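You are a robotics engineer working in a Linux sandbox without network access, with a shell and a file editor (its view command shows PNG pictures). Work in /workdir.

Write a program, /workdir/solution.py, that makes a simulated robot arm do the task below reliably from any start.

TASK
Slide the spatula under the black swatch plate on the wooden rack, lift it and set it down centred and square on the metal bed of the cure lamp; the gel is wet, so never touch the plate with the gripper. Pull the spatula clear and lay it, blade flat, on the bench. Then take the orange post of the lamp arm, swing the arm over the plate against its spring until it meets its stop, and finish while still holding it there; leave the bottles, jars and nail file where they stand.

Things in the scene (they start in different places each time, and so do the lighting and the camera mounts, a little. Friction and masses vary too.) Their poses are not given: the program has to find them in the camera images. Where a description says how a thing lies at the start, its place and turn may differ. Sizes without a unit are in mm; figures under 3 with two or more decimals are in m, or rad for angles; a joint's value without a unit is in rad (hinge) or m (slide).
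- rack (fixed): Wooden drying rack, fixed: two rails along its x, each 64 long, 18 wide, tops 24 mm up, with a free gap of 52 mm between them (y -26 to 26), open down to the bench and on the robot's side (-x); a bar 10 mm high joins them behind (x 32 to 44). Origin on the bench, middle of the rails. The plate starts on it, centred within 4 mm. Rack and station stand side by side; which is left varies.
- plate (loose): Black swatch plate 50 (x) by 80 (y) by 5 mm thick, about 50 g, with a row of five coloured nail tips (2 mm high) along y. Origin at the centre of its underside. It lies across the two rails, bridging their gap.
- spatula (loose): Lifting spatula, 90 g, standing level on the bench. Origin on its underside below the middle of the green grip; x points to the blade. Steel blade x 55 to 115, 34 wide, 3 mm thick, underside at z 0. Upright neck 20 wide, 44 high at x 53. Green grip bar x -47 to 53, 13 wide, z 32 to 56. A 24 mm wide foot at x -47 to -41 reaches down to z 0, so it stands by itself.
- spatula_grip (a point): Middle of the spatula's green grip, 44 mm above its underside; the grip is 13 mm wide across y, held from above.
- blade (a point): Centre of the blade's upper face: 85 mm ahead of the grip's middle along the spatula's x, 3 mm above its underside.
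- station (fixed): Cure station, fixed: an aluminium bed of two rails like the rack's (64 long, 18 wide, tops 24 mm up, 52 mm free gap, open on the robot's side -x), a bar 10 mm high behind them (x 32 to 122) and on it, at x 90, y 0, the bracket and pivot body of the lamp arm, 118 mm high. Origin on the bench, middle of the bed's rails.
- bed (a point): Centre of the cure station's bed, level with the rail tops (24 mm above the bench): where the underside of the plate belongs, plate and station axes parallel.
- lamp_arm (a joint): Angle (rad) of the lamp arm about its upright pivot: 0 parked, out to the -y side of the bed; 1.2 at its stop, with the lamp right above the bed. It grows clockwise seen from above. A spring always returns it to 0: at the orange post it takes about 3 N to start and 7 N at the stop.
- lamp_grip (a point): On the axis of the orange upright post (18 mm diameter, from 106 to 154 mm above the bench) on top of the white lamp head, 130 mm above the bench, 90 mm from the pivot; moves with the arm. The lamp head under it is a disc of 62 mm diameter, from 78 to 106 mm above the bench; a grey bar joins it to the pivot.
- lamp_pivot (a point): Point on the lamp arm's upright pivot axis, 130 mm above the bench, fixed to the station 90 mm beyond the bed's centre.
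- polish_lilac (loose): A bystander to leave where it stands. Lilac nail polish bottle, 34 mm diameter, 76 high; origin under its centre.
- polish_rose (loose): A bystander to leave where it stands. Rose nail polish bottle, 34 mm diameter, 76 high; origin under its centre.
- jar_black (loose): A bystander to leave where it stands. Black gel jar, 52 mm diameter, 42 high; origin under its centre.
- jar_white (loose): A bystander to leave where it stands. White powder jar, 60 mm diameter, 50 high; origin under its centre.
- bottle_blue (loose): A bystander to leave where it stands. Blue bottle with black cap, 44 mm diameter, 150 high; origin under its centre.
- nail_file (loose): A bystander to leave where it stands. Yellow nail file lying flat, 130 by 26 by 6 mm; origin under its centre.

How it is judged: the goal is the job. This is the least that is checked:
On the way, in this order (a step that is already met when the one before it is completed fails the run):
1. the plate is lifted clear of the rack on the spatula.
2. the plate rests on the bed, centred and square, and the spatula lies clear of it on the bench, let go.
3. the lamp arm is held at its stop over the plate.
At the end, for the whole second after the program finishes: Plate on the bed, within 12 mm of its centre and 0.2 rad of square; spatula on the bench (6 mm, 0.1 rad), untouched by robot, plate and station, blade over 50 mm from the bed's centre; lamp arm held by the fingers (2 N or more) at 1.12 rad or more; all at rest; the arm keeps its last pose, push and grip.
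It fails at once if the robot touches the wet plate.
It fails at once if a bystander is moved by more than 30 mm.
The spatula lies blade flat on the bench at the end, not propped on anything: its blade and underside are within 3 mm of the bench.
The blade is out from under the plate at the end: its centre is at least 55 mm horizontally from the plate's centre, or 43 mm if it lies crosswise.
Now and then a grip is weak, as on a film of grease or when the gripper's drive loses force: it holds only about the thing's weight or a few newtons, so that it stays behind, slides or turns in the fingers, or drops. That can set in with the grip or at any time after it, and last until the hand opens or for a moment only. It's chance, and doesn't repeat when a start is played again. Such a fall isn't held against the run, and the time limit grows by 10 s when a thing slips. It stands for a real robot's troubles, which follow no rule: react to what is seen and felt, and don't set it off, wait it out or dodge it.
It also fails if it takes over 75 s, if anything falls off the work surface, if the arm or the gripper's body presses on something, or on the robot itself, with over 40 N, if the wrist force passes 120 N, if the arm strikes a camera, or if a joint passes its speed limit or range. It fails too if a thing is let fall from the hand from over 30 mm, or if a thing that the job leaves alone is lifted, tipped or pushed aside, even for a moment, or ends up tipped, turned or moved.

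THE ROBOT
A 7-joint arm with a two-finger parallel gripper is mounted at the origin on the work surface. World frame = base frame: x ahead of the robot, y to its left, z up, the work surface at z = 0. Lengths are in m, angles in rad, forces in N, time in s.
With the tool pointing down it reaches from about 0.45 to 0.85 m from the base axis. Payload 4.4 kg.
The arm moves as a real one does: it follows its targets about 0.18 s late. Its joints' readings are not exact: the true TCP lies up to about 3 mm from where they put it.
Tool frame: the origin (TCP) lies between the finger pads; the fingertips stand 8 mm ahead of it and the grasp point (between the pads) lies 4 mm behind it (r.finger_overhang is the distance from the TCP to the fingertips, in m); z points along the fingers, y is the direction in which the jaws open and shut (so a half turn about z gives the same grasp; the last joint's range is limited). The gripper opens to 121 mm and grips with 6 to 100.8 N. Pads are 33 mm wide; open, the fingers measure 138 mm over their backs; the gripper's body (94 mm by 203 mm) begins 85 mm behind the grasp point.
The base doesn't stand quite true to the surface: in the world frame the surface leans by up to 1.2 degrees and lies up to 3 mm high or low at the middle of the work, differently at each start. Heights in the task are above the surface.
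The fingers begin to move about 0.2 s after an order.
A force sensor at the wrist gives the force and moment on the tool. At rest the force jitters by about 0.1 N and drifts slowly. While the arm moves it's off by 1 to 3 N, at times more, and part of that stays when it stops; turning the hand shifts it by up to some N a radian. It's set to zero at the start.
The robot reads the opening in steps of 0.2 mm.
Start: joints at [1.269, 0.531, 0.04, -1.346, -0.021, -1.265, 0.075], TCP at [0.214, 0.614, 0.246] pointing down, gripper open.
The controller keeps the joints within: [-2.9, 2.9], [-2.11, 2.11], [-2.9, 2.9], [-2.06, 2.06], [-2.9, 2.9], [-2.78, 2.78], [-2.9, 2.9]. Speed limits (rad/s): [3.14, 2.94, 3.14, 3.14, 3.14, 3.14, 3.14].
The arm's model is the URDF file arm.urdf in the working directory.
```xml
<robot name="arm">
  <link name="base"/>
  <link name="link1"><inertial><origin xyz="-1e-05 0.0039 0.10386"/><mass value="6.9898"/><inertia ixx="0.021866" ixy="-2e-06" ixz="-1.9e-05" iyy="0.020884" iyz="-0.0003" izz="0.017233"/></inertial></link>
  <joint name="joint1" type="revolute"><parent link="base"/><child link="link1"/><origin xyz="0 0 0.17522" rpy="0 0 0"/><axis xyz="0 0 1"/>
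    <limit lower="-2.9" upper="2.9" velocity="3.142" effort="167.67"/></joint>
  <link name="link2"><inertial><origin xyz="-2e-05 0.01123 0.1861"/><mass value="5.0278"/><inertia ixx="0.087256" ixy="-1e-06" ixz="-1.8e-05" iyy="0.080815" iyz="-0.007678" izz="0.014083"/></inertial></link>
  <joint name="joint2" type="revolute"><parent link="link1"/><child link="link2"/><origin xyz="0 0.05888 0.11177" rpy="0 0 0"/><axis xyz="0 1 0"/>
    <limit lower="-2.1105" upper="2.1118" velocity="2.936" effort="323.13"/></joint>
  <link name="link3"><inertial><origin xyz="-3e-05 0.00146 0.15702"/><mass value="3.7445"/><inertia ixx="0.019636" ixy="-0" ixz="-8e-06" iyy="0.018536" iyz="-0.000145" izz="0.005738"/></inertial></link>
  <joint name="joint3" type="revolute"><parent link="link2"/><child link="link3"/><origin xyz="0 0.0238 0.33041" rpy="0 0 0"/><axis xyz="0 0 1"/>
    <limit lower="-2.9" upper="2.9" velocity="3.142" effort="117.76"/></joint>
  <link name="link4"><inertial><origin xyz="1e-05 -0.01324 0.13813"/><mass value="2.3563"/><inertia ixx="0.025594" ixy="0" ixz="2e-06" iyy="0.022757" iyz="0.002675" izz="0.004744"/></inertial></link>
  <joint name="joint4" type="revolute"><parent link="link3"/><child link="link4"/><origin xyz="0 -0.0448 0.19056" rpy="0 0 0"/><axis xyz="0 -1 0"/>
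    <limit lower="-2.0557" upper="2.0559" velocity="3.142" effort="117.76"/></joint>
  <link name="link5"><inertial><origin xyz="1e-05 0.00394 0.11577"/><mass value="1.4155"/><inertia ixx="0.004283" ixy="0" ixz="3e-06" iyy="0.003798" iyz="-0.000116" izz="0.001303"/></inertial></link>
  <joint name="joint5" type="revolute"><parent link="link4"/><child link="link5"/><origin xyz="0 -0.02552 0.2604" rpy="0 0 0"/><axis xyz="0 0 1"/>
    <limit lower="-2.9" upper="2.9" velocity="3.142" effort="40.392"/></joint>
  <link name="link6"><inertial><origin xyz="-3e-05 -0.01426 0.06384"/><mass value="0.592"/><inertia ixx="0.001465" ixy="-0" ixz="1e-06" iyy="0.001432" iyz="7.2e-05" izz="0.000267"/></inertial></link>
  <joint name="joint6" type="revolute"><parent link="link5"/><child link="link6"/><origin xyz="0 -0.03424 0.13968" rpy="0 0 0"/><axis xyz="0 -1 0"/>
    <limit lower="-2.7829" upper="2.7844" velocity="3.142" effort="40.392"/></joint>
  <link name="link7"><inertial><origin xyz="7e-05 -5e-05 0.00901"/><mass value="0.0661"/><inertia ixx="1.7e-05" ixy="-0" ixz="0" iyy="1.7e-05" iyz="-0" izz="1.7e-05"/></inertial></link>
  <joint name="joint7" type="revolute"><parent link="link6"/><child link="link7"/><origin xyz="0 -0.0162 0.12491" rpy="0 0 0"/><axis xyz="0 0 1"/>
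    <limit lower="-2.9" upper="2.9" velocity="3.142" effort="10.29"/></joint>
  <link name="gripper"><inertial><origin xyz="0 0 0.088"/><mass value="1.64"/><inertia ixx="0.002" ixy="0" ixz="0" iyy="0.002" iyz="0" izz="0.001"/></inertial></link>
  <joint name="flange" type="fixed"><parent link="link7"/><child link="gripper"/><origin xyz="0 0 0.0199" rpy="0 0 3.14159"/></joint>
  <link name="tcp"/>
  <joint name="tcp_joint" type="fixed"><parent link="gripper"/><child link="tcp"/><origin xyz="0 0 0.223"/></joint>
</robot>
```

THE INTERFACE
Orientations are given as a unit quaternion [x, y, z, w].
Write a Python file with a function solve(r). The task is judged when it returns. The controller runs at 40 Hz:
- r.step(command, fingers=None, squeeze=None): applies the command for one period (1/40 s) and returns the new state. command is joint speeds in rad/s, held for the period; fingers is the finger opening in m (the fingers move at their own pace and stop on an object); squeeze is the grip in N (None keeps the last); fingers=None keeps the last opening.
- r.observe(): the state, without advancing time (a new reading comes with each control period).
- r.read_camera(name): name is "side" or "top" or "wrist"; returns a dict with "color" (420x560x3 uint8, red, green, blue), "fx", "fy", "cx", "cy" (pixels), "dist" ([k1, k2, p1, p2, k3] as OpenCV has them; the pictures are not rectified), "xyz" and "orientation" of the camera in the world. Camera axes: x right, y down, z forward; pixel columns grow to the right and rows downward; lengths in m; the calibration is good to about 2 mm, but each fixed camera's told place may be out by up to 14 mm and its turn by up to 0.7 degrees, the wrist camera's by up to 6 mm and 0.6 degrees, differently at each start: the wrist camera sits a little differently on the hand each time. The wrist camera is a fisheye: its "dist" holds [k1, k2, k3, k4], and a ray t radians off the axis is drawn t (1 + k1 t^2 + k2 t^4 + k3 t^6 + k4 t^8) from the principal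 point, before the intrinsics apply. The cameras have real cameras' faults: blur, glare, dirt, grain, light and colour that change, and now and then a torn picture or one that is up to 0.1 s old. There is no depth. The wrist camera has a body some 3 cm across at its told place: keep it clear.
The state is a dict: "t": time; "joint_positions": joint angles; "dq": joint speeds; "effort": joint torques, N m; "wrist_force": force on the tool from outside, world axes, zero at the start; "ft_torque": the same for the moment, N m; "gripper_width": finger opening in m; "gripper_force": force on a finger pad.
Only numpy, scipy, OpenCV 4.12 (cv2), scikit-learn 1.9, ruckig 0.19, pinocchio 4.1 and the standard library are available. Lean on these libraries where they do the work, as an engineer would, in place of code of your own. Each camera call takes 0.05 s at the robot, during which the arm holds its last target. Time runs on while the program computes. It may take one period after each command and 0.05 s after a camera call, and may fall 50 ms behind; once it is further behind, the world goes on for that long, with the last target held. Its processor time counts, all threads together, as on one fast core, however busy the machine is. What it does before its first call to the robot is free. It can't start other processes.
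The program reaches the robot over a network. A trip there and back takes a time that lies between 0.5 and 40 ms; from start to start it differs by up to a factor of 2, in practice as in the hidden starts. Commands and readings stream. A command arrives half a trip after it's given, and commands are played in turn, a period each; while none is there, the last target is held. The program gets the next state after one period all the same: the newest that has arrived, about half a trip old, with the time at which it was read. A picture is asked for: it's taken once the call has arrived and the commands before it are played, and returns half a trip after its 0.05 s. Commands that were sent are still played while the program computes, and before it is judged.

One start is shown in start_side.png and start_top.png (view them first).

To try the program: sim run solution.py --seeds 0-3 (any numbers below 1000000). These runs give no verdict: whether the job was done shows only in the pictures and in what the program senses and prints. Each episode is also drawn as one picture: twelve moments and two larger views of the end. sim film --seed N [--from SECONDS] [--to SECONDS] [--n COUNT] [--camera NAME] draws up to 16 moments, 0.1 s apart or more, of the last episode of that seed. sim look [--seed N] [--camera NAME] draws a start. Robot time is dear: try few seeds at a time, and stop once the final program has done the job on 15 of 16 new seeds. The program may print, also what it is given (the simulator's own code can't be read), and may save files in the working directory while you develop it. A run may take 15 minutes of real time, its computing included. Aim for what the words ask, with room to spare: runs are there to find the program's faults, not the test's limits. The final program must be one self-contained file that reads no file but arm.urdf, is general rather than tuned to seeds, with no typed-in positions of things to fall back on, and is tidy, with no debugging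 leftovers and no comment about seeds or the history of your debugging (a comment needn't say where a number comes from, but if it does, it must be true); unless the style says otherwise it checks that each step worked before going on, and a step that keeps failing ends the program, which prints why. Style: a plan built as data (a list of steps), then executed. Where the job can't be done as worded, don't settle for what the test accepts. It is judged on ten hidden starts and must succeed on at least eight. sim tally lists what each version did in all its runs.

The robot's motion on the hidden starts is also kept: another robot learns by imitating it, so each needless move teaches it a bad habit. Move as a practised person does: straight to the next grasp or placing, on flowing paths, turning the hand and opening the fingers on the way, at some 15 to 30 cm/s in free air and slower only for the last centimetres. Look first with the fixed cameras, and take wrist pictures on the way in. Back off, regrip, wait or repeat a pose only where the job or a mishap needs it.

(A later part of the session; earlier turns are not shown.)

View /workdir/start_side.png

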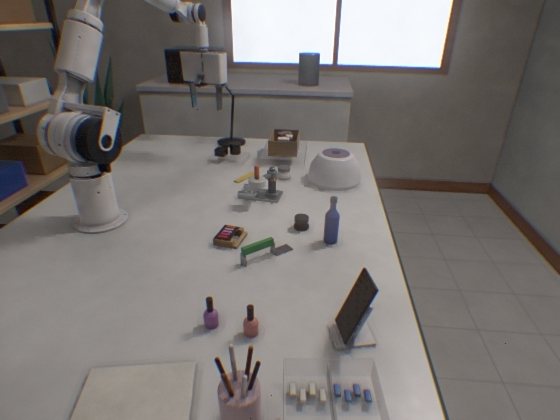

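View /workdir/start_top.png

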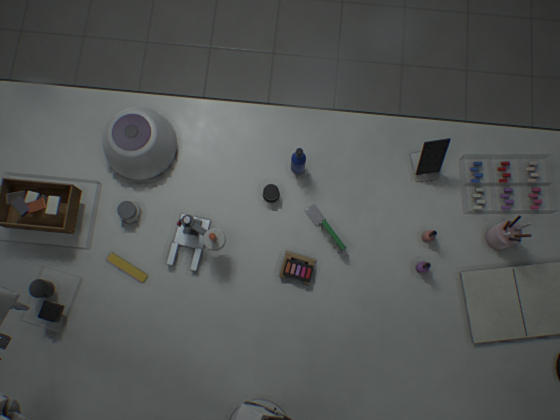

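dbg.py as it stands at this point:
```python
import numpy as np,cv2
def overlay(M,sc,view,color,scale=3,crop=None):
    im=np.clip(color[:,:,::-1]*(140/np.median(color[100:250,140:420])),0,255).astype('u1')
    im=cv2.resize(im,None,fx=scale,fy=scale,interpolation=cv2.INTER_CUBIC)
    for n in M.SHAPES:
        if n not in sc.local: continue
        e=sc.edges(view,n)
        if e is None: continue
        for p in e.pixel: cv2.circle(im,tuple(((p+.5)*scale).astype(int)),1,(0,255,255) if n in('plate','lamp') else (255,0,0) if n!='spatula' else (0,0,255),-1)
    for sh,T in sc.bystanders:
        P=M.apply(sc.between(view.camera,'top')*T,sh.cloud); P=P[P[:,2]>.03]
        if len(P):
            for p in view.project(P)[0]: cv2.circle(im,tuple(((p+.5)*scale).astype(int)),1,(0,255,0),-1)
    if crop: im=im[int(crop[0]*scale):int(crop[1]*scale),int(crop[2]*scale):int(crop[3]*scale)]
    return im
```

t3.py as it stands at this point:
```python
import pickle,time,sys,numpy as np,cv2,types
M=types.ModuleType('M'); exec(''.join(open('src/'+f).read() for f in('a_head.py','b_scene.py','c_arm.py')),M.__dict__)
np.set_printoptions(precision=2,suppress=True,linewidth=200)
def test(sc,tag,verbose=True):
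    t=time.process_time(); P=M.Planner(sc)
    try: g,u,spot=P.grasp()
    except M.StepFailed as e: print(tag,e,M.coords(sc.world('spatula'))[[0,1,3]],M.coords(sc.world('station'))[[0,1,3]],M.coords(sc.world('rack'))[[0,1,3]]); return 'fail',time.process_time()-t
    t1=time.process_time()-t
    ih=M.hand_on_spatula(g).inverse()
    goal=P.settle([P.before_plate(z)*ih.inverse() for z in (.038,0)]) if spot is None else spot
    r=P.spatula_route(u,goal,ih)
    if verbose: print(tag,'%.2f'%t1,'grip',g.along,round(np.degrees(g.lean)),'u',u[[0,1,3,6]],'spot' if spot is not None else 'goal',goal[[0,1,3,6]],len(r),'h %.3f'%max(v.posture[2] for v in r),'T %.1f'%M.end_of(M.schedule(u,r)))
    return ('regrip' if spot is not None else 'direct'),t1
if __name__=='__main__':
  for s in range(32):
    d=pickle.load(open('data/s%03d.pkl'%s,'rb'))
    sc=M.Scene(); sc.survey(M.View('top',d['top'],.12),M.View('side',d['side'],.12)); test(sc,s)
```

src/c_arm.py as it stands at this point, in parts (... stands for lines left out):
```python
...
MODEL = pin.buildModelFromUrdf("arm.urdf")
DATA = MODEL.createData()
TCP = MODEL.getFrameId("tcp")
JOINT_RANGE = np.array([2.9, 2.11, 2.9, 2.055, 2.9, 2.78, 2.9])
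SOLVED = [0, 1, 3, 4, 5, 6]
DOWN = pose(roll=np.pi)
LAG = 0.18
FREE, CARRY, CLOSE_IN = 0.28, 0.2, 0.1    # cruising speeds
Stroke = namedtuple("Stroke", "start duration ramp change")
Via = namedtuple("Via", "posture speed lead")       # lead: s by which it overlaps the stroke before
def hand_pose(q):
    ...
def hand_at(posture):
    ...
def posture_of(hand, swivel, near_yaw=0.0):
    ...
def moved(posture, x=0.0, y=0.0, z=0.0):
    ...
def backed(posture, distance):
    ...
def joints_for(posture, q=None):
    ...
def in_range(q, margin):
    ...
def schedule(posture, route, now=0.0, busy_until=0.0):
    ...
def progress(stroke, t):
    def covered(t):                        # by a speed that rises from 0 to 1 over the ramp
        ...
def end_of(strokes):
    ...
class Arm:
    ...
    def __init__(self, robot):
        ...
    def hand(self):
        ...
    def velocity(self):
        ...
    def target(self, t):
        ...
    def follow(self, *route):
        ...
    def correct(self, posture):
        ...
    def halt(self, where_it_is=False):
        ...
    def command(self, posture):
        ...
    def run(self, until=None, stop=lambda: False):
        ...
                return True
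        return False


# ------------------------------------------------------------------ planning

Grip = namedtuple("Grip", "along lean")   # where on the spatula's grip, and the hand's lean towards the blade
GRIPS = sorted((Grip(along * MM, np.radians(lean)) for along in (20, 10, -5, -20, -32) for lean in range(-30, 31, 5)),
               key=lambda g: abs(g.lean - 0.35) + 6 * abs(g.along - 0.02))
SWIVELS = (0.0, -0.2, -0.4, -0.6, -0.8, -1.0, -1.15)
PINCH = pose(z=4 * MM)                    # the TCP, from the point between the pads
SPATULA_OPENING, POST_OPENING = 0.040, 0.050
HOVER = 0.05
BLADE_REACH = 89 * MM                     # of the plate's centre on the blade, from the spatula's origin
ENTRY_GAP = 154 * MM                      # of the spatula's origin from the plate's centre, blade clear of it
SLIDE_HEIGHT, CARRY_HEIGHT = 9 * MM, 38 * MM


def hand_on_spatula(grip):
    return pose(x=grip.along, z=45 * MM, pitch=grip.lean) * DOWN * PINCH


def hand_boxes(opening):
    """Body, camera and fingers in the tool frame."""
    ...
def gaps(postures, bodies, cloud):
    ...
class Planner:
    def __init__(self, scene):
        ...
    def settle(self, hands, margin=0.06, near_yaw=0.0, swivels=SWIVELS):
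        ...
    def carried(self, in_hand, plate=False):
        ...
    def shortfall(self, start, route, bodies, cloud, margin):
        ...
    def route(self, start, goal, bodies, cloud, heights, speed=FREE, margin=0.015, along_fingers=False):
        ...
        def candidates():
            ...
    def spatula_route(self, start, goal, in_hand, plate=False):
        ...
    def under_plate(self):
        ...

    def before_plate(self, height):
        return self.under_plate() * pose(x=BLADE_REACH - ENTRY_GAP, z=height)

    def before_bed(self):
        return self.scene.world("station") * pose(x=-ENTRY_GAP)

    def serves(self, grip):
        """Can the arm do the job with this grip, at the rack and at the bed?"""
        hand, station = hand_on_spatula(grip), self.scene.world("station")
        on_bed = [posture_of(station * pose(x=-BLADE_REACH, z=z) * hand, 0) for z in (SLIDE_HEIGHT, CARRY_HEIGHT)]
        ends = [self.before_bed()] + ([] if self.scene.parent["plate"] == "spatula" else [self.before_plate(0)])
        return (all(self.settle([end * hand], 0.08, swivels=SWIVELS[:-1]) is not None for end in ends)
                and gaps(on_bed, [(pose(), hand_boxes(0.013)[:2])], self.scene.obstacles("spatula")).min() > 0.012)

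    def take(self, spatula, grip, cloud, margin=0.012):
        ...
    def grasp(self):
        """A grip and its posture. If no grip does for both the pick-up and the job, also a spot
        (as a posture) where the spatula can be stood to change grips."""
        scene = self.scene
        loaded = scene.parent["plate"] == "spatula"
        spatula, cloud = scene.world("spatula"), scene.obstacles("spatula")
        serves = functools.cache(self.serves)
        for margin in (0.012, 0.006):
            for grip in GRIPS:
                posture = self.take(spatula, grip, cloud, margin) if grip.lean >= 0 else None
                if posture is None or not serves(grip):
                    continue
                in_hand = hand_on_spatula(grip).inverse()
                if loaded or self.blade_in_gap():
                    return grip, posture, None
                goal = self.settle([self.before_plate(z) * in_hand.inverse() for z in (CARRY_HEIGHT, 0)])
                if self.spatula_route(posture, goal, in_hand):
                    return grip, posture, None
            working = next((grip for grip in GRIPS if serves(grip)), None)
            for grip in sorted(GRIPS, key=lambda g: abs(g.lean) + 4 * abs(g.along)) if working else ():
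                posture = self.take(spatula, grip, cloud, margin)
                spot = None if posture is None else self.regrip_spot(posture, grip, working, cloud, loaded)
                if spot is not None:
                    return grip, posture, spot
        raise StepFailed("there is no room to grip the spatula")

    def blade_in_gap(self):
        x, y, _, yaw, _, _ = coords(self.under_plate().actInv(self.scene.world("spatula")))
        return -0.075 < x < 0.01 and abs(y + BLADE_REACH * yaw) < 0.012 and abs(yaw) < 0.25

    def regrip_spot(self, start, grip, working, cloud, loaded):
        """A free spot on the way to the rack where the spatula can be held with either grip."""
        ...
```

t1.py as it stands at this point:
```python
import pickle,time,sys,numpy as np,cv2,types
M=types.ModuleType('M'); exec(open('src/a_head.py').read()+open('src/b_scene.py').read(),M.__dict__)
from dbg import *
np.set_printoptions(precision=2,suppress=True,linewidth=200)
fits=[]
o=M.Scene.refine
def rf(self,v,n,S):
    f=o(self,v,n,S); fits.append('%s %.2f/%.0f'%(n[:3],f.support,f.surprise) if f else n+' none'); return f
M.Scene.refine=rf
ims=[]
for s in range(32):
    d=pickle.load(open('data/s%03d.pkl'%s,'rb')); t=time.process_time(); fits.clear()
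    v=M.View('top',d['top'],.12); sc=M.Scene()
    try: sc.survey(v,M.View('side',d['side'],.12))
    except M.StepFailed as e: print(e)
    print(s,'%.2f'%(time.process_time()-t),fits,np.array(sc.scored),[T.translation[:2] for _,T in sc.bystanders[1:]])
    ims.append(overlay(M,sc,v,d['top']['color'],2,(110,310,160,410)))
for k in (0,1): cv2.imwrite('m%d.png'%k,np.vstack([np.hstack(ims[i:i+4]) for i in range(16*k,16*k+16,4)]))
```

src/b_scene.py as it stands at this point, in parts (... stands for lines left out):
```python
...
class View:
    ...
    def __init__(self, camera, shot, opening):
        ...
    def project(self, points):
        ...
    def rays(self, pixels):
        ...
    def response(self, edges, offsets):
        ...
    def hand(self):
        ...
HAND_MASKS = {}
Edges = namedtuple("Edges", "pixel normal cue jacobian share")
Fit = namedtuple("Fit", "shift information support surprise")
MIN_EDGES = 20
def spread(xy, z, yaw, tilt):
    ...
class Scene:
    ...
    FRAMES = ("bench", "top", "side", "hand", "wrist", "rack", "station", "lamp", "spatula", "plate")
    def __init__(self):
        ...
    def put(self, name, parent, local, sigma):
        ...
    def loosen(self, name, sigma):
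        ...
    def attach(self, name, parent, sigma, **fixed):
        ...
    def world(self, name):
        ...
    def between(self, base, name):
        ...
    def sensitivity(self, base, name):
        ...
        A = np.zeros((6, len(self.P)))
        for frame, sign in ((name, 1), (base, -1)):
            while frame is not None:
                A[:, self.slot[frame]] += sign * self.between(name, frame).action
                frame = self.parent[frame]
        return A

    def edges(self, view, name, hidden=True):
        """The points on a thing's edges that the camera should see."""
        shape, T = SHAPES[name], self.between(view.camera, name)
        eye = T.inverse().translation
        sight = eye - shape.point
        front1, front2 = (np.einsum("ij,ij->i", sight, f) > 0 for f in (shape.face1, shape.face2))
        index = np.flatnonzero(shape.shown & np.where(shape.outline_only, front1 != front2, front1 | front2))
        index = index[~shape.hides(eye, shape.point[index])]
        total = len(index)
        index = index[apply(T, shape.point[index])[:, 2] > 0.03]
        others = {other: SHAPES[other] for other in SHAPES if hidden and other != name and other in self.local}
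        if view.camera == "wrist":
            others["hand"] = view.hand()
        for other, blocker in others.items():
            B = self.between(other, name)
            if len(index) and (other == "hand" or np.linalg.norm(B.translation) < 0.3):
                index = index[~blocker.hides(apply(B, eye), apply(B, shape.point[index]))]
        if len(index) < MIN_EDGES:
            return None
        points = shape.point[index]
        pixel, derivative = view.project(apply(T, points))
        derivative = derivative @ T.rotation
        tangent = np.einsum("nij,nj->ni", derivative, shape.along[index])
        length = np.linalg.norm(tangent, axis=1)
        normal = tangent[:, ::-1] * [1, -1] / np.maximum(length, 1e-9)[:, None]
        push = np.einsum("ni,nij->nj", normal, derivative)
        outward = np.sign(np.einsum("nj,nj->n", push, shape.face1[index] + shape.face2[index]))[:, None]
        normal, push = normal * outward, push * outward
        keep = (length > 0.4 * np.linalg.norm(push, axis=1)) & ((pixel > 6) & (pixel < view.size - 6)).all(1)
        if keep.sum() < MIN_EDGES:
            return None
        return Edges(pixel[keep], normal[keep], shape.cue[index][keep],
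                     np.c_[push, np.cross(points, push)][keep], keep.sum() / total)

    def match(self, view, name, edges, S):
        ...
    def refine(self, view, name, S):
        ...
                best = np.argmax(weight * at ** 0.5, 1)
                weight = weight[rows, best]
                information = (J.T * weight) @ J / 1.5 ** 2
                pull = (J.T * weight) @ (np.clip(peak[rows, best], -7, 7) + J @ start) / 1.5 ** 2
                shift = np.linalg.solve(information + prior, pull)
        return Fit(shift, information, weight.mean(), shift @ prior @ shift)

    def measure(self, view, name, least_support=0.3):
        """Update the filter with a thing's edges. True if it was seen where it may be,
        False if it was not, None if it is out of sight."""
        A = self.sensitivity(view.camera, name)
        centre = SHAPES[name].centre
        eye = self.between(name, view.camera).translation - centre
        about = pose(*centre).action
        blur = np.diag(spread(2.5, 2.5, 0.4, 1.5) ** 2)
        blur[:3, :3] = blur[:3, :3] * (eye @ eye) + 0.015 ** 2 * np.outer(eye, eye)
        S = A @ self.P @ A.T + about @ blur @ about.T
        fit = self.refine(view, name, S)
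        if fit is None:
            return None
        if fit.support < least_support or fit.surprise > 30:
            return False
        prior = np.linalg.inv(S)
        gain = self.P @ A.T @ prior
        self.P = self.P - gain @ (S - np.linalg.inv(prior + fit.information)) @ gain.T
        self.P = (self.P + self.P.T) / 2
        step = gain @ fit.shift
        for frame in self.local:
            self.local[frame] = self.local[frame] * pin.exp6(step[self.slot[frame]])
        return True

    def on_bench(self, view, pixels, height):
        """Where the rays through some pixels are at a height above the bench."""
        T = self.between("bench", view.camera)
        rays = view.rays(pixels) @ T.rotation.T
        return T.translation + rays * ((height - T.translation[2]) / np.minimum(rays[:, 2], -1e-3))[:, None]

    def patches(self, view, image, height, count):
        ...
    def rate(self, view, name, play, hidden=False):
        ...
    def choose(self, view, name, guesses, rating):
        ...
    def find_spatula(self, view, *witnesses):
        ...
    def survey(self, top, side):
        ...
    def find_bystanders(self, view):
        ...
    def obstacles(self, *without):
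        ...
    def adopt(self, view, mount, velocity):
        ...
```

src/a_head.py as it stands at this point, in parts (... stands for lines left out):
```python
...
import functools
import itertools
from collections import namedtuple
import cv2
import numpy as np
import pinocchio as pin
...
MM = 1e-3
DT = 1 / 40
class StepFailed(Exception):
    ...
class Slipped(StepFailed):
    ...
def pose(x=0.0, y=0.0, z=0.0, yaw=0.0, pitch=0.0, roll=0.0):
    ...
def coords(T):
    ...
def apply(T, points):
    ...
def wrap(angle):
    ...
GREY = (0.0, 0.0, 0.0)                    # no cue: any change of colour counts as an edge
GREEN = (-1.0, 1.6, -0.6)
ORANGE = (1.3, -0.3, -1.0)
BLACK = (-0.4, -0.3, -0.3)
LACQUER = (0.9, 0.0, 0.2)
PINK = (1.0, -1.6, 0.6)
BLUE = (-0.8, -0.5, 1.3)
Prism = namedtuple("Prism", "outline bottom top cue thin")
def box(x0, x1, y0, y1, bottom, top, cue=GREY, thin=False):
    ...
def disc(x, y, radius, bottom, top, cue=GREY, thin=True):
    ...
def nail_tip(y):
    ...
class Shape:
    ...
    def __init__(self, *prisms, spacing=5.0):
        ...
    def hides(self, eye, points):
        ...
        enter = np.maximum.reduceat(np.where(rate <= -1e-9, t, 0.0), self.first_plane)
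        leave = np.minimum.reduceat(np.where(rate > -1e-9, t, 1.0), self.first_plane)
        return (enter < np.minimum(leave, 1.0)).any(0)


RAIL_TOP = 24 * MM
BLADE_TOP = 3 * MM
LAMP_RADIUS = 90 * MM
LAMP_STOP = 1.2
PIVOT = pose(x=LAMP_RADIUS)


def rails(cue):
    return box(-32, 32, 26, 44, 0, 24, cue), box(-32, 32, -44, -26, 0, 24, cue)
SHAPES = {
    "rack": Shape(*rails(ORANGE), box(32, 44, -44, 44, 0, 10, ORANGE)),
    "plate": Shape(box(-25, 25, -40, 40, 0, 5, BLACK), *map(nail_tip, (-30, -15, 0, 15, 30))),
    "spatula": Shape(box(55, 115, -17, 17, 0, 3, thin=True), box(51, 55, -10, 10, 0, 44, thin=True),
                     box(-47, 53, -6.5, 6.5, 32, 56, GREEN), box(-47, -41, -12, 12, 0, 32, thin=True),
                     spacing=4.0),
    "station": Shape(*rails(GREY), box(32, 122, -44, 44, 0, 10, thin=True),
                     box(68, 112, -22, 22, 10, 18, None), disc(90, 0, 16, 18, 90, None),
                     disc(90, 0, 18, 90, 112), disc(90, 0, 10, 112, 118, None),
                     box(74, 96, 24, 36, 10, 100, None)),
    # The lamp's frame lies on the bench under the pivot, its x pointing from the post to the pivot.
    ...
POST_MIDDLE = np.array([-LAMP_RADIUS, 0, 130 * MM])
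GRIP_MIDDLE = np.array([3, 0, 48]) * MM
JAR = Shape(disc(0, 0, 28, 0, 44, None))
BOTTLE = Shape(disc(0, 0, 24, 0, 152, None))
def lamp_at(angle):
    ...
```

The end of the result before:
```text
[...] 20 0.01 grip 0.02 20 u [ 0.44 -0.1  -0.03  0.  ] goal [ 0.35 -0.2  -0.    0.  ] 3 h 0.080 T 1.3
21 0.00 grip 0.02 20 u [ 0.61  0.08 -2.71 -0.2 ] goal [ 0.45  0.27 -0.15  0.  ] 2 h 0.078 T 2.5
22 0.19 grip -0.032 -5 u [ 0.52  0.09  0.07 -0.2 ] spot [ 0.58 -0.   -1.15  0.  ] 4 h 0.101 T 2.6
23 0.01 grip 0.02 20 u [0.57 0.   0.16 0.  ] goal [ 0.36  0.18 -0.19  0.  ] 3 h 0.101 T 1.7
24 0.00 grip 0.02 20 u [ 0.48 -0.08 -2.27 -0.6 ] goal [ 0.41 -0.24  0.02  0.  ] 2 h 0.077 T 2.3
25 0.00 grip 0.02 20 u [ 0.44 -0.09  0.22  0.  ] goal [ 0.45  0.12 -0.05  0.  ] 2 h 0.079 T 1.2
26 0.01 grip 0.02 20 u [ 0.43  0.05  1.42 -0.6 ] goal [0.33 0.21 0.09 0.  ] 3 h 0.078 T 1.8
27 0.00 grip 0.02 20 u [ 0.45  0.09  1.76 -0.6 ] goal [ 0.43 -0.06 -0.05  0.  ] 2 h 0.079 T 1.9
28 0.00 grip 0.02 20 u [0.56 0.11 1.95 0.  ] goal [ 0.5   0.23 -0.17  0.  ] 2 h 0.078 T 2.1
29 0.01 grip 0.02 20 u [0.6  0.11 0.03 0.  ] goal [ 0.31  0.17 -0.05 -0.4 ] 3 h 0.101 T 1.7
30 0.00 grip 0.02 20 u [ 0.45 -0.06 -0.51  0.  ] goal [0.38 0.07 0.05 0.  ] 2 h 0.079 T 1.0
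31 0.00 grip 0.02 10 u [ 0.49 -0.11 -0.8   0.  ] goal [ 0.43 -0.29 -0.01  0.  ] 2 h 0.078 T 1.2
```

```bash
cd /workdir; python - <<'E'
s=open('src/c_arm.py').read()
s=s.replace('''GRIPS = sorted((Grip(along * MM, np.radians(lean)) for along in (20, 10, -5, -20, -32) for lean in range(-30, 31, 5)),
               key=lambda g: abs(g.lean - 0.35) + 6 * abs(g.along - 0.02))
''','''GRIPS = [Grip(along * MM, np.radians(lean)) for along in (20, 10, -5, -20, -32) for lean in range(-30, 31, 5)]
''')
s=s.replace('''def hand_on_spatula(grip):''','''def awkwardness(grip):
    """Best is a grip near the blade, where the load is, with the hand leaning 20 degrees."""
    return abs(grip.lean - np.radians(20)) + 6 * abs(grip.along - 0.02)


def hand_on_spatula(grip):''')
a=s.index('    def serves');b=s.index('    def take(')
s=s[:a]+'''    def swivel_for_job(self, grip):
        """The swivel that the work at rack and bed takes with this grip; infinite if it cannot be done."""
        hand, station = hand_on_spatula(grip), self.scene.world("station")
        on_bed = [posture_of(station * pose(x=-BLADE_REACH, z=z) * hand, 0) for z in (SLIDE_HEIGHT, CARRY_HEIGHT)]
        if gaps(on_bed, [(pose(), hand_boxes(0.013)[:2])], self.scene.obstacles("spatula")).min() < 0.012:
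            return np.inf
        ends = [self.before_bed()] + ([] if self.scene.parent["plate"] == "spatula" else [self.before_plate(0)])
        posture = self.settle([end * hand for end in ends], 0.08, swivels=SWIVELS[:-1])
        return np.inf if posture is None else abs(posture[6])

'''+s[b:]
a=s.index('        serves = functools');b=s.index('    def blade_in_gap')
s=s[:a]+'''        swivel_for_job = functools.cache(self.swivel_for_job)
        leaning = sorted((grip for grip in GRIPS if grip.lean >= 0), key=awkwardness)
        for margin in (0.012, 0.006):
            best, least = None, np.inf
            for grip in leaning:
                if awkwardness(grip) >= least:
                    break
                posture = self.take(spatula, grip, cloud, margin)
                cost = np.inf if posture is None else awkwardness(grip) + 0.35 * (abs(posture[6]) + swivel_for_job(grip))
                if cost < least and (loaded or self.blade_in_gap() or self.way_in(posture, hand_on_spatula(grip).inverse())):
                    best, least = (grip, posture, None), cost
            if best:
                return best
            working = next((grip for grip in leaning if swivel_for_job(grip) < 0.7), None)
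            for grip in sorted(GRIPS, key=lambda g: abs(g.lean) + 4 * abs(g.along)) if working else ():
                posture = self.take(spatula, grip, cloud, margin)
                spot = None if posture is None else self.regrip_spot(posture, grip, working, cloud, loaded)
                if spot is not None:
                    return grip, posture, spot
        raise StepFailed("there is no room to grip the spatula")

    def way_in(self, start, in_hand):
        """A route that brings the blade down in front of the plate."""
        goal = self.settle([self.before_plate(z) * in_hand.inverse() for z in (SLIDE_HEIGHT, CARRY_HEIGHT)])
        return None if goal is None else self.spatula_route(start, goal, in_hand)

'''+s[b:]
open('src/c_arm.py','w').write(s)

s=open('src/b_scene.py').read()
a=s.index('    def measure(');b=s.index('    def on_bench')
s=s[:a]+'''    def weigh(self, view, name, P):
        """Fit a thing, given the state's covariance; also returns the covariance of its pose
        and the gain from that pose to the state."""
        A = self.sensitivity(view.camera, name)
        centre = SHAPES[name].centre
        eye = self.between(name, view.camera).translation - centre
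        about = pose(*centre).action
        blur = np.diag(spread(2.5, 2.5, 0.4, 1.5) ** 2)        # what edges get wrong however many there are
        blur[:3, :3] = blur[:3, :3] * (eye @ eye) + 0.015 ** 2 * np.outer(eye, eye)
        S = A @ P @ A.T + about @ blur @ about.T
        return self.refine(view, name, S), S, P @ A.T @ np.linalg.inv(S)

    def measure(self, view, name, least_support=0.33):
        """Update the filter with a thing's edges. True if it was seen where it may be,
        False if it was not, None if it is out of sight."""
        fit, S, gain = self.weigh(view, name, self.P)
        if fit is None:
            return None
        if fit.support < least_support or fit.surprise > 30:
            return False
        self.P = self.P - gain @ (S - np.linalg.inv(np.linalg.inv(S) + fit.information)) @ gain.T
        self.P = (self.P + self.P.T) / 2
        step = gain @ fit.shift
        for frame in self.local:
            self.local[frame] = self.local[frame] * pin.exp6(step[self.slot[frame]])
        return True

    def slip(self, view):
        """How far the held spatula's blade has moved in the hand, going by its edges or those of
        the plate on it; None if neither can be made out."""
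        s = self.slot["spatula"]
        pinch = pose(*self.between("spatula", "hand").translation).action
        P = self.P.copy()
        P[s, s] += pinch @ np.diag([0.005, 0, 0.005, 0, 0.12, 0]) ** 2 @ pinch.T
        fit, _, gain = self.weigh(view, "plate" if self.parent["plate"] == "spatula" else "spatula", P)
        if fit is None or fit.support < 0.33:
            return None
        blade = np.array([BLADE_REACH, 0, 0])
        return pin.exp6((gain @ fit.shift)[s]).act(blade) - blade

'''+s[b:]
open('src/b_scene.py','w').write(s)
s=open('src/c_arm.py').read()
l="BLADE_REACH = 89 * MM                     # of the plate's centre on the blade, from the spatula's origin\n"
open('src/c_arm.py','w').write(s.replace(l,''))
s=open('src/a_head.py').read()
open('src/a_head.py','w').write(s.replace("LAMP_RADIUS = 90",l+"LAMP_RADIUS = 90"))
E
cat > src/d_job.py <<'E'
# ------------------------------------------------------------------ the job

SQUEEZE = 70.0
BUMP = 15.0                               # N on the wrist that no move in the open should meet
TIME_LIMIT = 72.0


class Job:
    def __init__(self, robot):
        self.robot = robot
        self.arm, self.scene = Arm(robot), Scene()
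        self.planner = Planner(self.scene)
        self.arm.watch = self.watch
        self.held = None                  # the width of what the fingers hold
        self.force_limit = BUMP
        self.weak_for = 0.0
        self.mount = self.regrip_spot = None

    # -------- senses

    def watch(self):
        """Runs after every control period."""
        state = self.arm.state
        if np.linalg.norm(state["wrist_force"]) > self.force_limit:
            self.arm.halt(where_it_is=True)
            raise StepFailed("the hand met something")
        if self.held:
            self.weak_for = self.weak_for + DT if state["gripper_force"] < 0.2 * self.arm.squeeze else 0.0
            if abs(state["gripper_width"] - self.held) > 0.003 or self.weak_for > 0.1:
                self.arm.halt()
                raise Slipped("the grip gave way")

    def picture(self, camera):
        shot = self.robot.read_camera(camera)
        self.arm.state = self.robot.observe()
        view = View(camera, shot, self.arm.state["gripper_width"])
        if camera == "wrist":
            self.mount = self.mount or self.arm.hand().actInv(view.told)
            self.scene.adopt(view, self.mount, self.arm.velocity())
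        return view

    def look(self, at=None):
        """Take a wrist picture at some time along the moves; returns the names of the things seen."""
        if at is not None:
            self.arm.run(at)
        view = self.picture("wrist")
        if self.scene.parent["spatula"] == "hand":
            for second_look in (False, True):
                slip = self.scene.slip(view)
                if slip is not None and np.linalg.norm(slip) < 0.006:
                    break
                if second_look:
                    self.arm.halt()
                    raise Slipped("the spatula moved in the hand")
                self.arm.run(self.arm.clock + 2 * DT)
                view = self.picture("wrist")
        return {name for name in ("plate", "rack", "lamp", "station", "spatula") if self.scene.measure(view, name)}

    def must_see(self, names, at=None):
        """Look until one of the named things is seen."""
        for _ in range(4):
            if self.look(at) & set(names):
                return
            at = self.arm.clock + 0.2
        raise StepFailed(f"the {names[0]} is not where it should be")

    def note_hand(self, hand):
        self.scene.put("hand", None, hand, spread(0.5, 0.5, 0.05, 0.05))

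    # -------- what the steps are made of

    def posture(self, hand, swivel=None):
        """A hand pose as a posture that carries on from the moves under way."""
        return posture_of(hand, self.arm.goal[6] if swivel is None else swivel, self.arm.goal[3])

    def holding(self, spatula, swivel=None):
        """The posture that brings the held spatula to a pose."""
        return self.posture(spatula * self.scene.local["spatula"].inverse(), swivel)

    def travel(self, route, lead=0.0):
        if not route:
            raise StepFailed("there is no clear way")
        return self.arm.follow(route[0]._replace(lead=lead), *route[1:])

    def home_in(self, aim, names, at):
        """Look at a time and correct the moves; after a large correction, look again."""
        for _ in range(3):
            self.must_see(names, at)
            error = np.linalg.norm((aim() - self.arm.goal)[:3])
            self.arm.correct(aim())
            if error < 0.004:
                return
            at = self.arm.end - 0.1

    def reach_and_close(self, name, hand, posture, opening, width, hover):
        """Bring the open hand along its fingers down around a thing, by sight, and close it."""
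        arm, scene = self.arm, self.scene
        arm.fingers, arm.squeeze = opening, SQUEEZE
        bodies, cloud = [(pose(), hand_boxes(opening))], scene.obstacles()

        def aim():
            return backed(self.posture(hand()), hover)

        above = backed(posture, hover)
        unsure = 3 * np.sqrt(np.trace(scene.covariance(name)[:2, :2]))
        heights = above[2] + np.arange(0.07 if unsure > 0.012 else 0.0, 0.16, 0.03)
        route = self.planner.route(arm.goal, above, bodies, cloud, heights, FREE, max(0.012, unsure), True)
        ends = self.travel(route)
        if route[-1].speed < FREE or len(route) > 1:
            self.look(ends[-2] + 0.05 if route[-1].speed < FREE else ends[-1] - 0.4)
            arm.correct(aim())
        self.home_in(aim, [name], ends[-1] - 0.05)
        arm.follow(Via(self.posture(hand()), CLOSE_IN, 0.4))
        self.close(name, width)

    def close(self, name, width):
        arm = self.arm
        arm.run(arm.end - 0.1)
        arm.fingers = 0.0
        arm.run(arm.end + 1.2, lambda: arm.state["gripper_force"] > 0.6 * SQUEEZE)
        if abs(arm.state["gripper_width"] - width) > 0.002:
            raise StepFailed(f"the fingers did not close on the {name}")
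        self.held, self.weak_for = arm.state["gripper_width"], 0.0

    def open(self, opening):
        self.held, self.arm.fingers = None, opening
        self.arm.run(self.arm.clock + 1.0, lambda: self.arm.state["gripper_width"] > opening - 0.012)

    def stand_spatula(self, lead=0.0):
        """Lower the spatula from where the moves end until the bench bears it, and let go."""
        arm, scene = self.arm, self.scene
        bench = scene.world("bench")
        x, y, z, yaw, _, _ = coords(bench.actInv(hand_at(arm.goal) * scene.local["spatula"]))
        if z > 0.004:
            arm.follow(Via(self.holding(bench * pose(x, y, 0.003, yaw)), CLOSE_IN, lead))
        arm.run(arm.end - 0.1)
        arm.follow(Via(moved(arm.goal, z=-0.009), 0.016, 0.15))
        free = arm.state["wrist_force"][2]
        self.force_limit = 3 * BUMP
        if arm.run(arm.end + LAG, lambda: arm.state["wrist_force"][2] > free + 3):
            arm.halt(where_it_is=True)
        self.note_hand(arm.hand())
        scene.attach("spatula", "bench", spread(1, 0.2, 1, 0.1), z=0, pitch=0, roll=0)
        self.open(SPATULA_OPENING)
        self.force_limit = BUMP

    # -------- what is known

    def plate_placed(self):
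        x, y, _, yaw, _, _ = coords(self.scene.local["plate"])
        return self.scene.parent["plate"] == "station" and np.hypot(x, y) < 0.008 and abs(yaw) < 0.12

    def plate_to_fetch(self):
        return self.scene.parent["plate"] != "spatula" and not self.plate_placed()

    def plate_to_place(self):
        return self.scene.parent["plate"] == "spatula"

    def spatula_in_use(self):
        """Until the plate is placed and the spatula stands on the bench, clear of it and of the station."""
        scene = self.scene
        if not self.plate_placed() or scene.parent["spatula"] == "hand":
            return True
        blade = scene.between("plate", "spatula").act(np.array([0.085, 0, 0]))
        standing = posture_of(scene.world("spatula"), 0)
        gap = gaps([standing], [(pose(), SHAPES["spatula"].boxes)], scene.obstacles("spatula"))[0]
        return np.hypot(*blade[:2]) < 0.058 or gap < 0.002

    # -------- steps

    def survey(self):
        self.arm.fingers = SPATULA_OPENING
        self.arm.run(DT)
        self.picture("wrist")
        self.scene.survey(self.picture("top"), self.picture("side"))

    def take_spatula(self):
        arm, scene = self.arm, self.scene
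        grip, posture, self.regrip_spot = self.planner.grasp()

        def hand():
            return scene.world("spatula") * hand_on_spatula(grip)

        beside = [(pose(), hand_boxes(SPATULA_OPENING))]
        around = np.linalg.norm((posture - arm.goal)[:3]) < 0.06 and abs(posture[3] - arm.goal[3]) < 0.1
        if around and self.planner.shortfall(arm.goal, [Via(posture, CLOSE_IN, 0)], beside, scene.obstacles(), 0.006) == 0:
            self.must_see(["spatula"], arm.follow(Via(posture, CLOSE_IN, 0.0))[0] - 0.15)
            arm.correct(self.posture(hand()))
            self.close("spatula", 0.013)
        else:
            self.reach_and_close("spatula", hand, posture, SPATULA_OPENING, 0.013, HOVER)
        # The pads centre and square the spatula; the rest of its pose in the hand is as it stood.
        self.note_hand(arm.hand())
        scene.attach("spatula", "hand", spread(0.3, 0.3, 0.15, 0.15), y=0, yaw=0, roll=np.pi)

    def change_grip(self):
        self.travel(self.planner.spatula_route(self.arm.goal, moved(self.regrip_spot, z=0.004),
                                               self.scene.local["spatula"], self.plate_to_place()))
        self.look(self.arm.end - 0.3)
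        self.stand_spatula(0.2)
        self.take_spatula()
        if self.regrip_spot is not None:
            raise StepFailed("the spatula still cannot be gripped for the job")

    def slide_under(self):
        arm, planner = self.arm, self.planner

        def aim():
            return self.holding(planner.before_plate(SLIDE_HEIGHT))

        if planner.blade_in_gap():
            ahead = planner.under_plate().actInv(self.scene.world("spatula")).translation[0]
            arm.follow(Via(self.holding(planner.under_plate() * pose(x=ahead, z=SLIDE_HEIGHT)), CLOSE_IN, 0.0))
            self.must_see(["plate"], arm.end - 0.1)
        else:
            ends = self.travel(planner.way_in(arm.goal, self.scene.local["spatula"]))
            self.look(arm.clock + 0.55)
            self.look(ends[-2] - 0.1)
            arm.correct(aim())
            self.home_in(aim, ["plate"], ends[-1] - 0.1)
        arm.follow(Via(self.holding(planner.under_plate() * pose(z=SLIDE_HEIGHT)), CLOSE_IN, 0.35))
        arm.run(arm.end - 0.2)

    def lift_plate(self):
        arm, scene = self.arm, self.scene
        under = self.planner.under_plate()
        self.note_hand(hand_at(self.holding(under * pose(z=RAIL_TOP - BLADE_TOP))))
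        scene.attach("plate", "spatula", spread(1, 0.2, 1, 0.2), z=BLADE_TOP, pitch=0, roll=0)
        arm.follow(Via(self.holding(under * pose(z=CARRY_HEIGHT)), 0.05, 0.15))
        self.must_see(["plate"], arm.end - 0.1)

    def over_bed(self, height):
        """The spatula's pose that centres and squares the plate, as far as the gap leaves the blade room."""
        x, y, _, yaw, _, _ = coords(self.scene.local["plate"])
        middle = pose(y=-np.clip(y, -0.004, 0.004), z=height, yaw=-np.clip(yaw, -0.08, 0.08))
        return self.scene.world("station") * middle * pose(x=-max(x, 0.085))

    def carry_plate(self):
        arm, planner, in_hand = self.arm, self.planner, self.scene.local["spatula"]

        def aim():
            return self.holding(self.over_bed(CARRY_HEIGHT))

        goal = planner.settle([T * in_hand.inverse() for T in (self.over_bed(CARRY_HEIGHT), planner.before_bed())])
        ends = self.travel(goal is not None and planner.spatula_route(arm.goal, goal, in_hand, plate=True), 0.1)
        self.scene.loosen("plate", spread(0.5, 0, 0.5, 0))
        self.look(ends[-1] - 0.55)
        arm.correct(aim())
        self.home_in(aim, ["station"], ends[-1] - 0.05)

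    def set_plate_down(self):
        arm = self.arm
        self.note_hand(hand_at(self.holding(self.over_bed(RAIL_TOP - BLADE_TOP))))
        arm.follow(Via(self.holding(self.over_bed(SLIDE_HEIGHT + 0.002)), 0.05, 0.3))
        self.scene.attach("plate", "station", spread(1.5, 0.2, 1.5, 0.2), z=RAIL_TOP, pitch=0, roll=0)
        arm.run(arm.end - 0.15)

    def lay_spatula_down(self):
        arm, planner = self.arm, self.planner
        clear = self.holding(planner.before_bed() * pose(z=SLIDE_HEIGHT))
        self.note_hand(hand_at(arm.goal))
        if planner.blade_in_gap():
            arm.follow(Via(clear, 1.2 * CLOSE_IN, 0.1))
        else:
            self.travel(planner.spatula_route(arm.goal, clear, self.scene.local["spatula"]))
        self.must_see(["plate"], arm.end - 0.2)
        self.stand_spatula(0.2)
        if self.spatula_in_use():
            raise StepFailed("the plate is not centred, or the spatula is not clear of it")

    def take_post(self):
        def hand():
            return self.scene.world("lamp") * pose(*POST_MIDDLE) * pose(z=0.002) * DOWN * PINCH

        posture = self.planner.settle([hand(), hand() * pose(z=-HOVER)])
        if posture is None:
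            raise StepFailed("the post is out of reach")
        self.reach_and_close("lamp", hand, posture, POST_OPENING, 0.018, 0.045)

    def swing_lamp(self):
        """Lead the post round the pivot, yielding along the arm, until the stop pushes back."""
        arm, station = self.arm, self.scene.world("station")
        arm.run()
        grip = (station * lamp_at(0)).actInv(hand_at(arm.goal))
        at_stop = self.planner.settle([station * lamp_at(LAMP_STOP + 0.06) * grip])
        if at_stop is None:
            raise StepFailed("the stop is out of reach")
        swivels = arm.goal[6], at_stop[6]
        self.force_limit = 3 * BUMP
        give = 0.0

        def lead_to(angle):
            """One period; returns the push against the swing."""
            nonlocal give
            lamp = station * lamp_at(angle)
            along, across, _ = lamp.rotation.T @ arm.state["wrist_force"]
            give += DT * 0.0015 * (along - np.clip(along, -2.5, 2.5))
            arm.goal = self.posture(lamp * pose(x=give) * grip, np.interp(angle, (0, LAMP_STOP), swivels))
            arm.command(arm.goal)
            return -across

        sweep, creep = Stroke(0.0, 1.5, 0.45, LAMP_STOP - 0.15), 0.07
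        for t in np.arange(DT, sweep.duration + LAG, DT):
            angle = sweep.change * progress(sweep, t) + creep * t * min(1.0, t)
            spring = lead_to(angle)
        firm = min(spring, 9.0) + 5
        while lead_to(angle) < firm:
            angle += creep * DT
            if angle > LAMP_STOP + 0.1:
                raise StepFailed("the stop was not felt")
        for _ in range(24):
            angle += np.clip(0.01 * (firm - lead_to(angle)), -creep, creep) * DT
        pushes = [lead_to(angle) for _ in range(8)]
        reached = LAMP_STOP - coords((station * PIVOT).actInv(arm.hand() * grip.inverse()))[3]
        if reached < LAMP_STOP - 0.05 or np.mean(pushes) < firm - 4:
            raise StepFailed("the lamp arm is not at its stop")

    # -------- mishaps

    def recover(self):
        raise StepFailed("no recovery")


Step = namedtuple("Step", "name act needed retry_from")
PLAN = [
    Step("find everything", Job.survey, lambda job: True, "find everything"),
    Step("take the spatula", Job.take_spatula, Job.spatula_in_use, "take the spatula"),
    Step("change the grip", Job.change_grip, lambda job: job.regrip_spot is not None, "take the spatula"),
    Step("slide the blade under the plate", Job.slide_under, Job.plate_to_fetch, "take the spatula"),
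    Step("lift the plate", Job.lift_plate, Job.plate_to_fetch, "take the spatula"),
    Step("carry it to the bed", Job.carry_plate, Job.plate_to_place, "take the spatula"),
    Step("set it down", Job.set_plate_down, Job.plate_to_place, "take the spatula"),
    Step("lay the spatula down", Job.lay_spatula_down, Job.spatula_in_use, "take the spatula"),
    Step("take the post", Job.take_post, lambda job: True, "take the spatula"),
    Step("swing the lamp to its stop", Job.swing_lamp, lambda job: True, "take the post"),
]


def solve(r):
    job, names = Job(r), [step.name for step in PLAN]
    index, failures = 0, []
    while index < len(PLAN):
        step = PLAN[index]
        try:
            if step.needed(job):
                step.act(job)
            index += 1
        except StepFailed as why:
            print(f"{job.arm.state['t']:.1f} s: could not {step.name}: {why}")
            return
    print(f"{job.arm.state['t']:.1f} s: done")
E
python - <<'E'
s=open('src/b_scene.py').read()
s=s.replace('''    def edges(self''','''    def covariance(self, name):
        A = self.sensitivity(None, name)
        return A @ self.P @ A.T

    def edges(self''')
open('src/b_scene.py','w').write(s)
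E
cat > harness.py <<'E'

# ---- development harness
import pickle as _pk, time as _time, os as _os
exec(open('/workdir/dbg.py').read())
class _M: pass
_M.SHAPES=SHAPES; _M.apply=staticmethod(apply)
np.set_printoptions(precision=1,suppress=True,linewidth=220)
_L=[];_S=[];_fits=[];_V=[]
import copy as _copy
def _log(j,*a): _L.append('%5.2f '%j.arm.state['t']+' '.join(map(str,a)))
_rf=Scene.refine
def _refine(self,v,n,S):
    f=_rf(self,v,n,S); _fits.append('%s %.2f/%.0f'%(n[:3],f.support,f.surprise) if f else ''); return f
Scene.refine=_refine
_sl=Scene.slip
def _slip(self,v):
    x=_sl(self,v); _fits.append('SLIP%s'%(None if x is None else x*1e3)); return x
Scene.slip=_slip
_pic=Job.picture
def _picture(self,cam):
    rob=self.robot
    class R:
        observe=rob.observe
        def read_camera(s,n): self._shot=rob.read_camera(n); return self._shot
    self.robot=R(); v=_pic(self,cam); self.robot=rob
    if _V: _V[-1][3]=_V[-1][3] or (dict(self.scene.local),dict(self.scene.parent))
    _V.append([cam,self._shot,self.arm.state,None]); return v
Job.picture=_picture
_lk=Job.look
def _c(T): return coords(T)*[1e3,1e3,1e3,57.3,57.3,57.3]
def _look(self,at=None):
    _fits.clear(); sc=self.scene
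    try: return _lk(self,at)
    finally:
        _V[-1][3]=_V[-1][3] or (dict(sc.local),dict(sc.parent))
        _log(self,'look#%d v%.2f'%(len(_V)-1,np.linalg.norm(self.arm.velocity()[:3])),*[f for f in _fits if f],'| plate',sc.parent['plate'][:3],_c(sc.local['plate'])[[0,1,3]],'bench',_c(sc.world('bench')*pose(.55))[[2,4,5]],'cam',pin.log6(self.mount.actInv(sc.local['wrist'])).vector[:3]*1e3)
Job.look=_look
_co=Arm.correct
def _correct(self,p): _L.append('        correct %s'%((p-self.goal)[:6]*[1e3,1e3,1e3,57,57,57])); _co(self,p)
Arm.correct=_correct
_cm=Arm.command
def _command(self,p):
    try: _cm(self,p)
    finally: _S.append((self.q.copy(),self.state))
Arm.command=_command
def _wrap(name,f):
    def g(j,*a,**k):
        _log(j,'==',name,'F',j.arm.state['wrist_force'],'w %.1f'%(j.arm.state['gripper_width']*1e3),'goal',j.arm.goal*[1e3,1e3,1e3,57.3,57.3,57.3,10]); _J[:]=[j]; return f(j,*a,**k)
    return g
_J=[]
PLAN[:]=[s._replace(act=_wrap(s.name,s.act)) for s in PLAN]
Job.recover=_wrap('recover',Job.recover)
_op=Job.open
def _open(self,o):
    if self.scene.parent['spatula']=='bench' and hasattr(self,'_ih'): _log(self,'open: F',self.arm.state['wrist_force'],'spatula by hand',_c(self.scene.world('bench').actInv(self.arm.hand()*self._ih)))
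    _op(self,o)
Job.open=_open
_ss=Job.stand_spatula
def _stand(self,*a,**k): self._ih=self.scene.local['spatula']; _ss(self,*a,**k)
Job.stand_spatula=_stand
_solve=solve
def solve(r):
    name='data/run_%d.pkl'%(_time.time()*1e6); print(name)
    try: _solve(r)
    finally:
        j=_J[0]; _log(j,'end F',j.arm.state['wrist_force'],j.arm.state['gripper_force'],j.arm.state['gripper_width'])
        _pk.dump(dict(L=_L,S=_S,V=_V,by=[(s is JAR,T) for s,T in j.scene.bystanders]),open(name,'wb'))
E
cat > run.sh <<'E'
#!/bin/bash
# run.sh SEEDS [extra harness]
cd /workdir; cat src/[a-d]_*.py > solution.py; cat solution.py harness.py $2 > dev.py
sim run dev.py --seeds $1 > log.txt
python - <<'P'
import re,os
t=open('log.txt').read()
for s,f in re.findall(r'seed (\d+): (?:(?!seed \d+: ).)*?(data/run_\d+.pkl)',t,re.S):
    if os.path.exists(f): os.rename(f,'data/r%s.pkl'%s)
print('\n'.join(l for l in t.splitlines() if 'data/run_' not in l and 'printed:' not in l).replace('(forces smoothed over 0.04 s; joint_speed as a share of its limit)',''))
P
E
cat > show.py <<'E'
import pickle,sys,numpy as np,cv2
import solution as M
from dbg import *
d=pickle.load(open('data/r%s.pkl'%sys.argv[1],'rb'))
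if len(sys.argv)==2: print('\n'.join(d['L']))
elif sys.argv[2]=='f':
    np.set_printoptions(precision=2,suppress=True,linewidth=200)
    for q,s in d['S'][::int(sys.argv[5]) if len(sys.argv)>5 else 1]:
        if float(sys.argv[3])<=s['t']<=float(sys.argv[4]): print('%.2f'%s['t'],M.hand_pose(q).translation*1e3,M.hand_pose(s['joint_positions']).translation*1e3,s['wrist_force'],s['ft_torque'],'%.1f %.1f'%(s['gripper_width']*1e3,s['gripper_force']))
else:
    ims=[]
    for i in (range(3,len(d['V'])) if sys.argv[2]=='all' else map(int,sys.argv[2].split(','))):
        cam,shot,st,snap=d['V'][i]; sc=M.Scene()
        if snap: sc.local,sc.parent=snap
        v=M.View(cam,shot,st['gripper_width']); im=overlay(M,sc,v,shot['color'],2,(0,270,150,400)); cv2.putText(im,'%d %.1f'%(i,st['t']),(5,530),0,.8,(0,0,255),2); ims.append(im)
    while len(ims)%4: ims.append(ims[0]*0)
    cv2.imwrite('m.png',np.vstack([np.hstack(ims[i:i+4]) for i in range(0,len(ims),4)]))
E
chmod +x run.sh; OMP_NUM_THREADS=1 python t3.py; ./run.sh 4; python show.py 4
```

```text
0 0.02 grip 0.02 20 u [ 0.59  0.16 -2.69 -0.2 ] goal [ 0.36  0.27 -0.2   0.  ] 3 h 0.100 T 2.6
1 0.01 grip 0.02 20 u [ 0.5  -0.02  1.43 -0.2 ] goal [ 0.46 -0.23  0.17  0.  ] 2 h 0.079 T 1.5
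2 0.04 grip 0.02 20 u [ 0.55 -0.07 -2.97 -0.8 ] goal [ 0.38  0.09 -0.15  0.  ] 3 h 0.079 T 2.9
3 0.30 grip 0.01 20 u [ 0.54 -0.05 -2.27  0.  ] goal [ 0.4  -0.17  0.02  0.  ] 3 h 0.078 T 2.5
4 0.00 grip 0.02 20 u [ 0.43  0.02 -0.79  0.  ] goal [ 0.46  0.15 -0.16  0.  ] 2 h 0.079 T 1.0
5 0.07 grip -0.02 10 u [ 0.64 -0.03  2.72  0.  ] goal [ 0.32 -0.19 -0.09 -0.8 ] 3 h 0.078 T 3.3
6 0.01 grip 0.02 20 u [0.63 0.09 1.62 0.  ] goal [ 0.39  0.22 -0.08  0.  ] 3 h 0.101 T 2.0
7 0.04 grip 0.01 20 u [ 0.47 -0.   -2.04 -0.8 ] goal [ 0.44 -0.11 -0.11  0.  ] 2 h 0.078 T 2.0
8 0.00 grip 0.02 20 u [ 0.45 -0.04 -0.57  0.  ] goal [0.44 0.22 0.1  0.  ] 2 h 0.079 T 1.4
9 0.01 grip 0.02 20 u [0.5  0.05 0.37 0.  ] goal [ 0.38 -0.07  0.1   0.  ] 3 h 0.079 T 1.4
10 0.01 grip 0.02 20 u [ 0.5  -0.01  0.61  0.  ] goal [ 0.39  0.17 -0.13  0.  ] 3 h 0.079 T 1.6
11 0.03 grip 0.02 20 u [ 0.52 -0.01  1.14  0.  ] goal [ 0.31  0.11 -0.16 -0.8 ] 3 h 0.101 T 1.7
12 0.00 grip 0.02 20 u [ 0.48  0.12 -1.19  0.  ] goal [ 0.46 -0.09 -0.13  0.  ] 2 h 0.078 T 1.3
13 0.12 grip -0.02 0 u [0.6  0.03 2.73 0.  ] spot [ 0.55  0.02 -1.31  0.  ] 3 h 0.216 T 5.2
14 0.02 grip 0.02 25 u [ 0.43  0.02  1.12 -0.2 ] goal [ 0.37 -0.09  0.15  0.  ] 2 h 0.078 T 1.2
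15 0.02 grip 0.02 20 u [0.63 0.03 2.39 0.  ] goal [ 0.36  0.25 -0.2   0.  ] 3 h 0.100 T 2.7
16 0.01 grip 0.02 20 u [ 0.54 -0.06 -2.38 -0.2 ] goal [ 0.42 -0.22 -0.08  0.  ] 3 h 0.079 T 2.5
17 0.02 grip 0.02 20 u [0.57 0.04 1.33 0.  ] goal [ 0.33  0.12 -0.08 -0.4 ] 3 h 0.101 T 1.7
18 0.00 grip 0.02 20 u [ 0.46  0.03 -0.93  0.  ] goal [ 0.45 -0.07 -0.15  0.  ] 2 h 0.079 T 1.1
19 0.00 grip 0.01 15 u [ 0.53  0.01 -0.04  0.  ] goal [ 0.44 -0.09 -0.18  0.  ] 2 h 0.078 T 1.2
20 0.01 grip 0.02 25 u [ 0.44 -0.1  -0.03  0.  ] goal [ 0.35 -0.2  -0.    0.  ] 3 h 0.080 T 1.3
21 0.01 grip 0.01 20 u [ 0.62  0.08 -2.71  0.  ] goal [ 0.44  0.28 -0.15  0.  ] 2 h 0.078 T 2.5
22 0.18 grip -0.032 -5 u [ 0.52  0.09  0.07 -0.2 ] spot [ 0.58 -0.   -1.15  0.  ] 4 h 0.101 T 2.6
23 0.01 grip 0.02 20 u [0.57 0.   0.16 0.  ] goal [ 0.36  0.18 -0.19  0.  ] 3 h 0.101 T 1.7
24 0.02 grip 0.02 20 u [ 0.48 -0.08 -2.27 -0.6 ] goal [ 0.41 -0.24  0.02  0.  ] 2 h 0.077 T 2.3
25 0.00 grip 0.02 20 u [ 0.44 -0.09  0.22  0.  ] goal [ 0.45  0.12 -0.05  0.  ] 2 h 0.079 T 1.2
26 0.04 grip 0.02 20 u [ 0.43  0.05  1.42 -0.6 ] goal [0.33 0.21 0.09 0.  ] 3 h 0.078 T 1.8
27 0.01 grip 0.02 20 u [ 0.45  0.09  1.76 -0.6 ] goal [ 0.43 -0.06 -0.05  0.  ] 2 h 0.079 T 1.9
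28 0.00 grip 0.02 20 u [0.56 0.11 1.95 0.  ] goal [ 0.5   0.23 -0.17  0.  ] 2 h 0.078 T 2.1
29 0.03 grip 0.02 25 u [0.6  0.11 0.03 0.  ] goal [ 0.31  0.17 -0.05 -0.2 ] 3 h 0.101 T 1.7
30 0.00 grip 0.02 20 u [ 0.45 -0.06 -0.51  0.  ] goal [0.38 0.07 0.05 0.  ] 2 h 0.079 T 1.0
31 0.01 grip 0.02 10 u [ 0.49 -0.11 -0.8   0.  ] goal [ 0.43 -0.29 -0.01  0.  ] 2 h 0.078 T 1.2
seed 4: stopped at 0.09 s: the program stopped with an error, or used up its computing time (0.09 s)
  peaks : {'wrist_N': 0.01, 'joint_speed': 0.0}
    Traceback (most recent call last):
      File "/workdir/dev.py", line 1286, in solve
        try: _solve(r)
             ~~~~~~^^^
      File "/workdir/dev.py", line 1217, in solve
        step.act(job)
        ~~~~~~~~^^^^^
      File "/workdir/dev.py", line 1270, in g
        _log(j,'==',name,'F',j.arm.state['wrist_force'],'w %.1f'%(j.arm.state['gripper_width']*1e3),'goal',j.arm.goal*[1e3,1e3,1e3,57.3,57.3,57.3,10]); _J[:]=[j]; return f(j,*a,**k)
                                                                                                                                                                          ~^^^^^^^^^^
      File "/workdir/dev.py", line 1045, in survey
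        self.picture("wrist")
        ~~~~~~~~~~~~^^^^^^^^^
      File "/workdir/dev.py", line 1247, in _picture
        self.robot=R(); v=_pic(self,cam); self.robot=rob
                          ~~~~^^^^^^^^^^
      File "/workdir/dev.py", line 906, in picture
        self.arm.state = self.robot.observe()
                         ~~~~~~~~~~~~~~~~~~^^
    TypeError: make.<locals>.<lambda>() takes 0 positional arguments but 1 was given
1 run
 0.00 == find everything F [0. 0. 0.] w 121.2 goal [214.  613.4 245.8  70.8   0.1   0.    0.4]
 0.03 end F [0. 0. 0.] 0.0 0.12121799999999999
```

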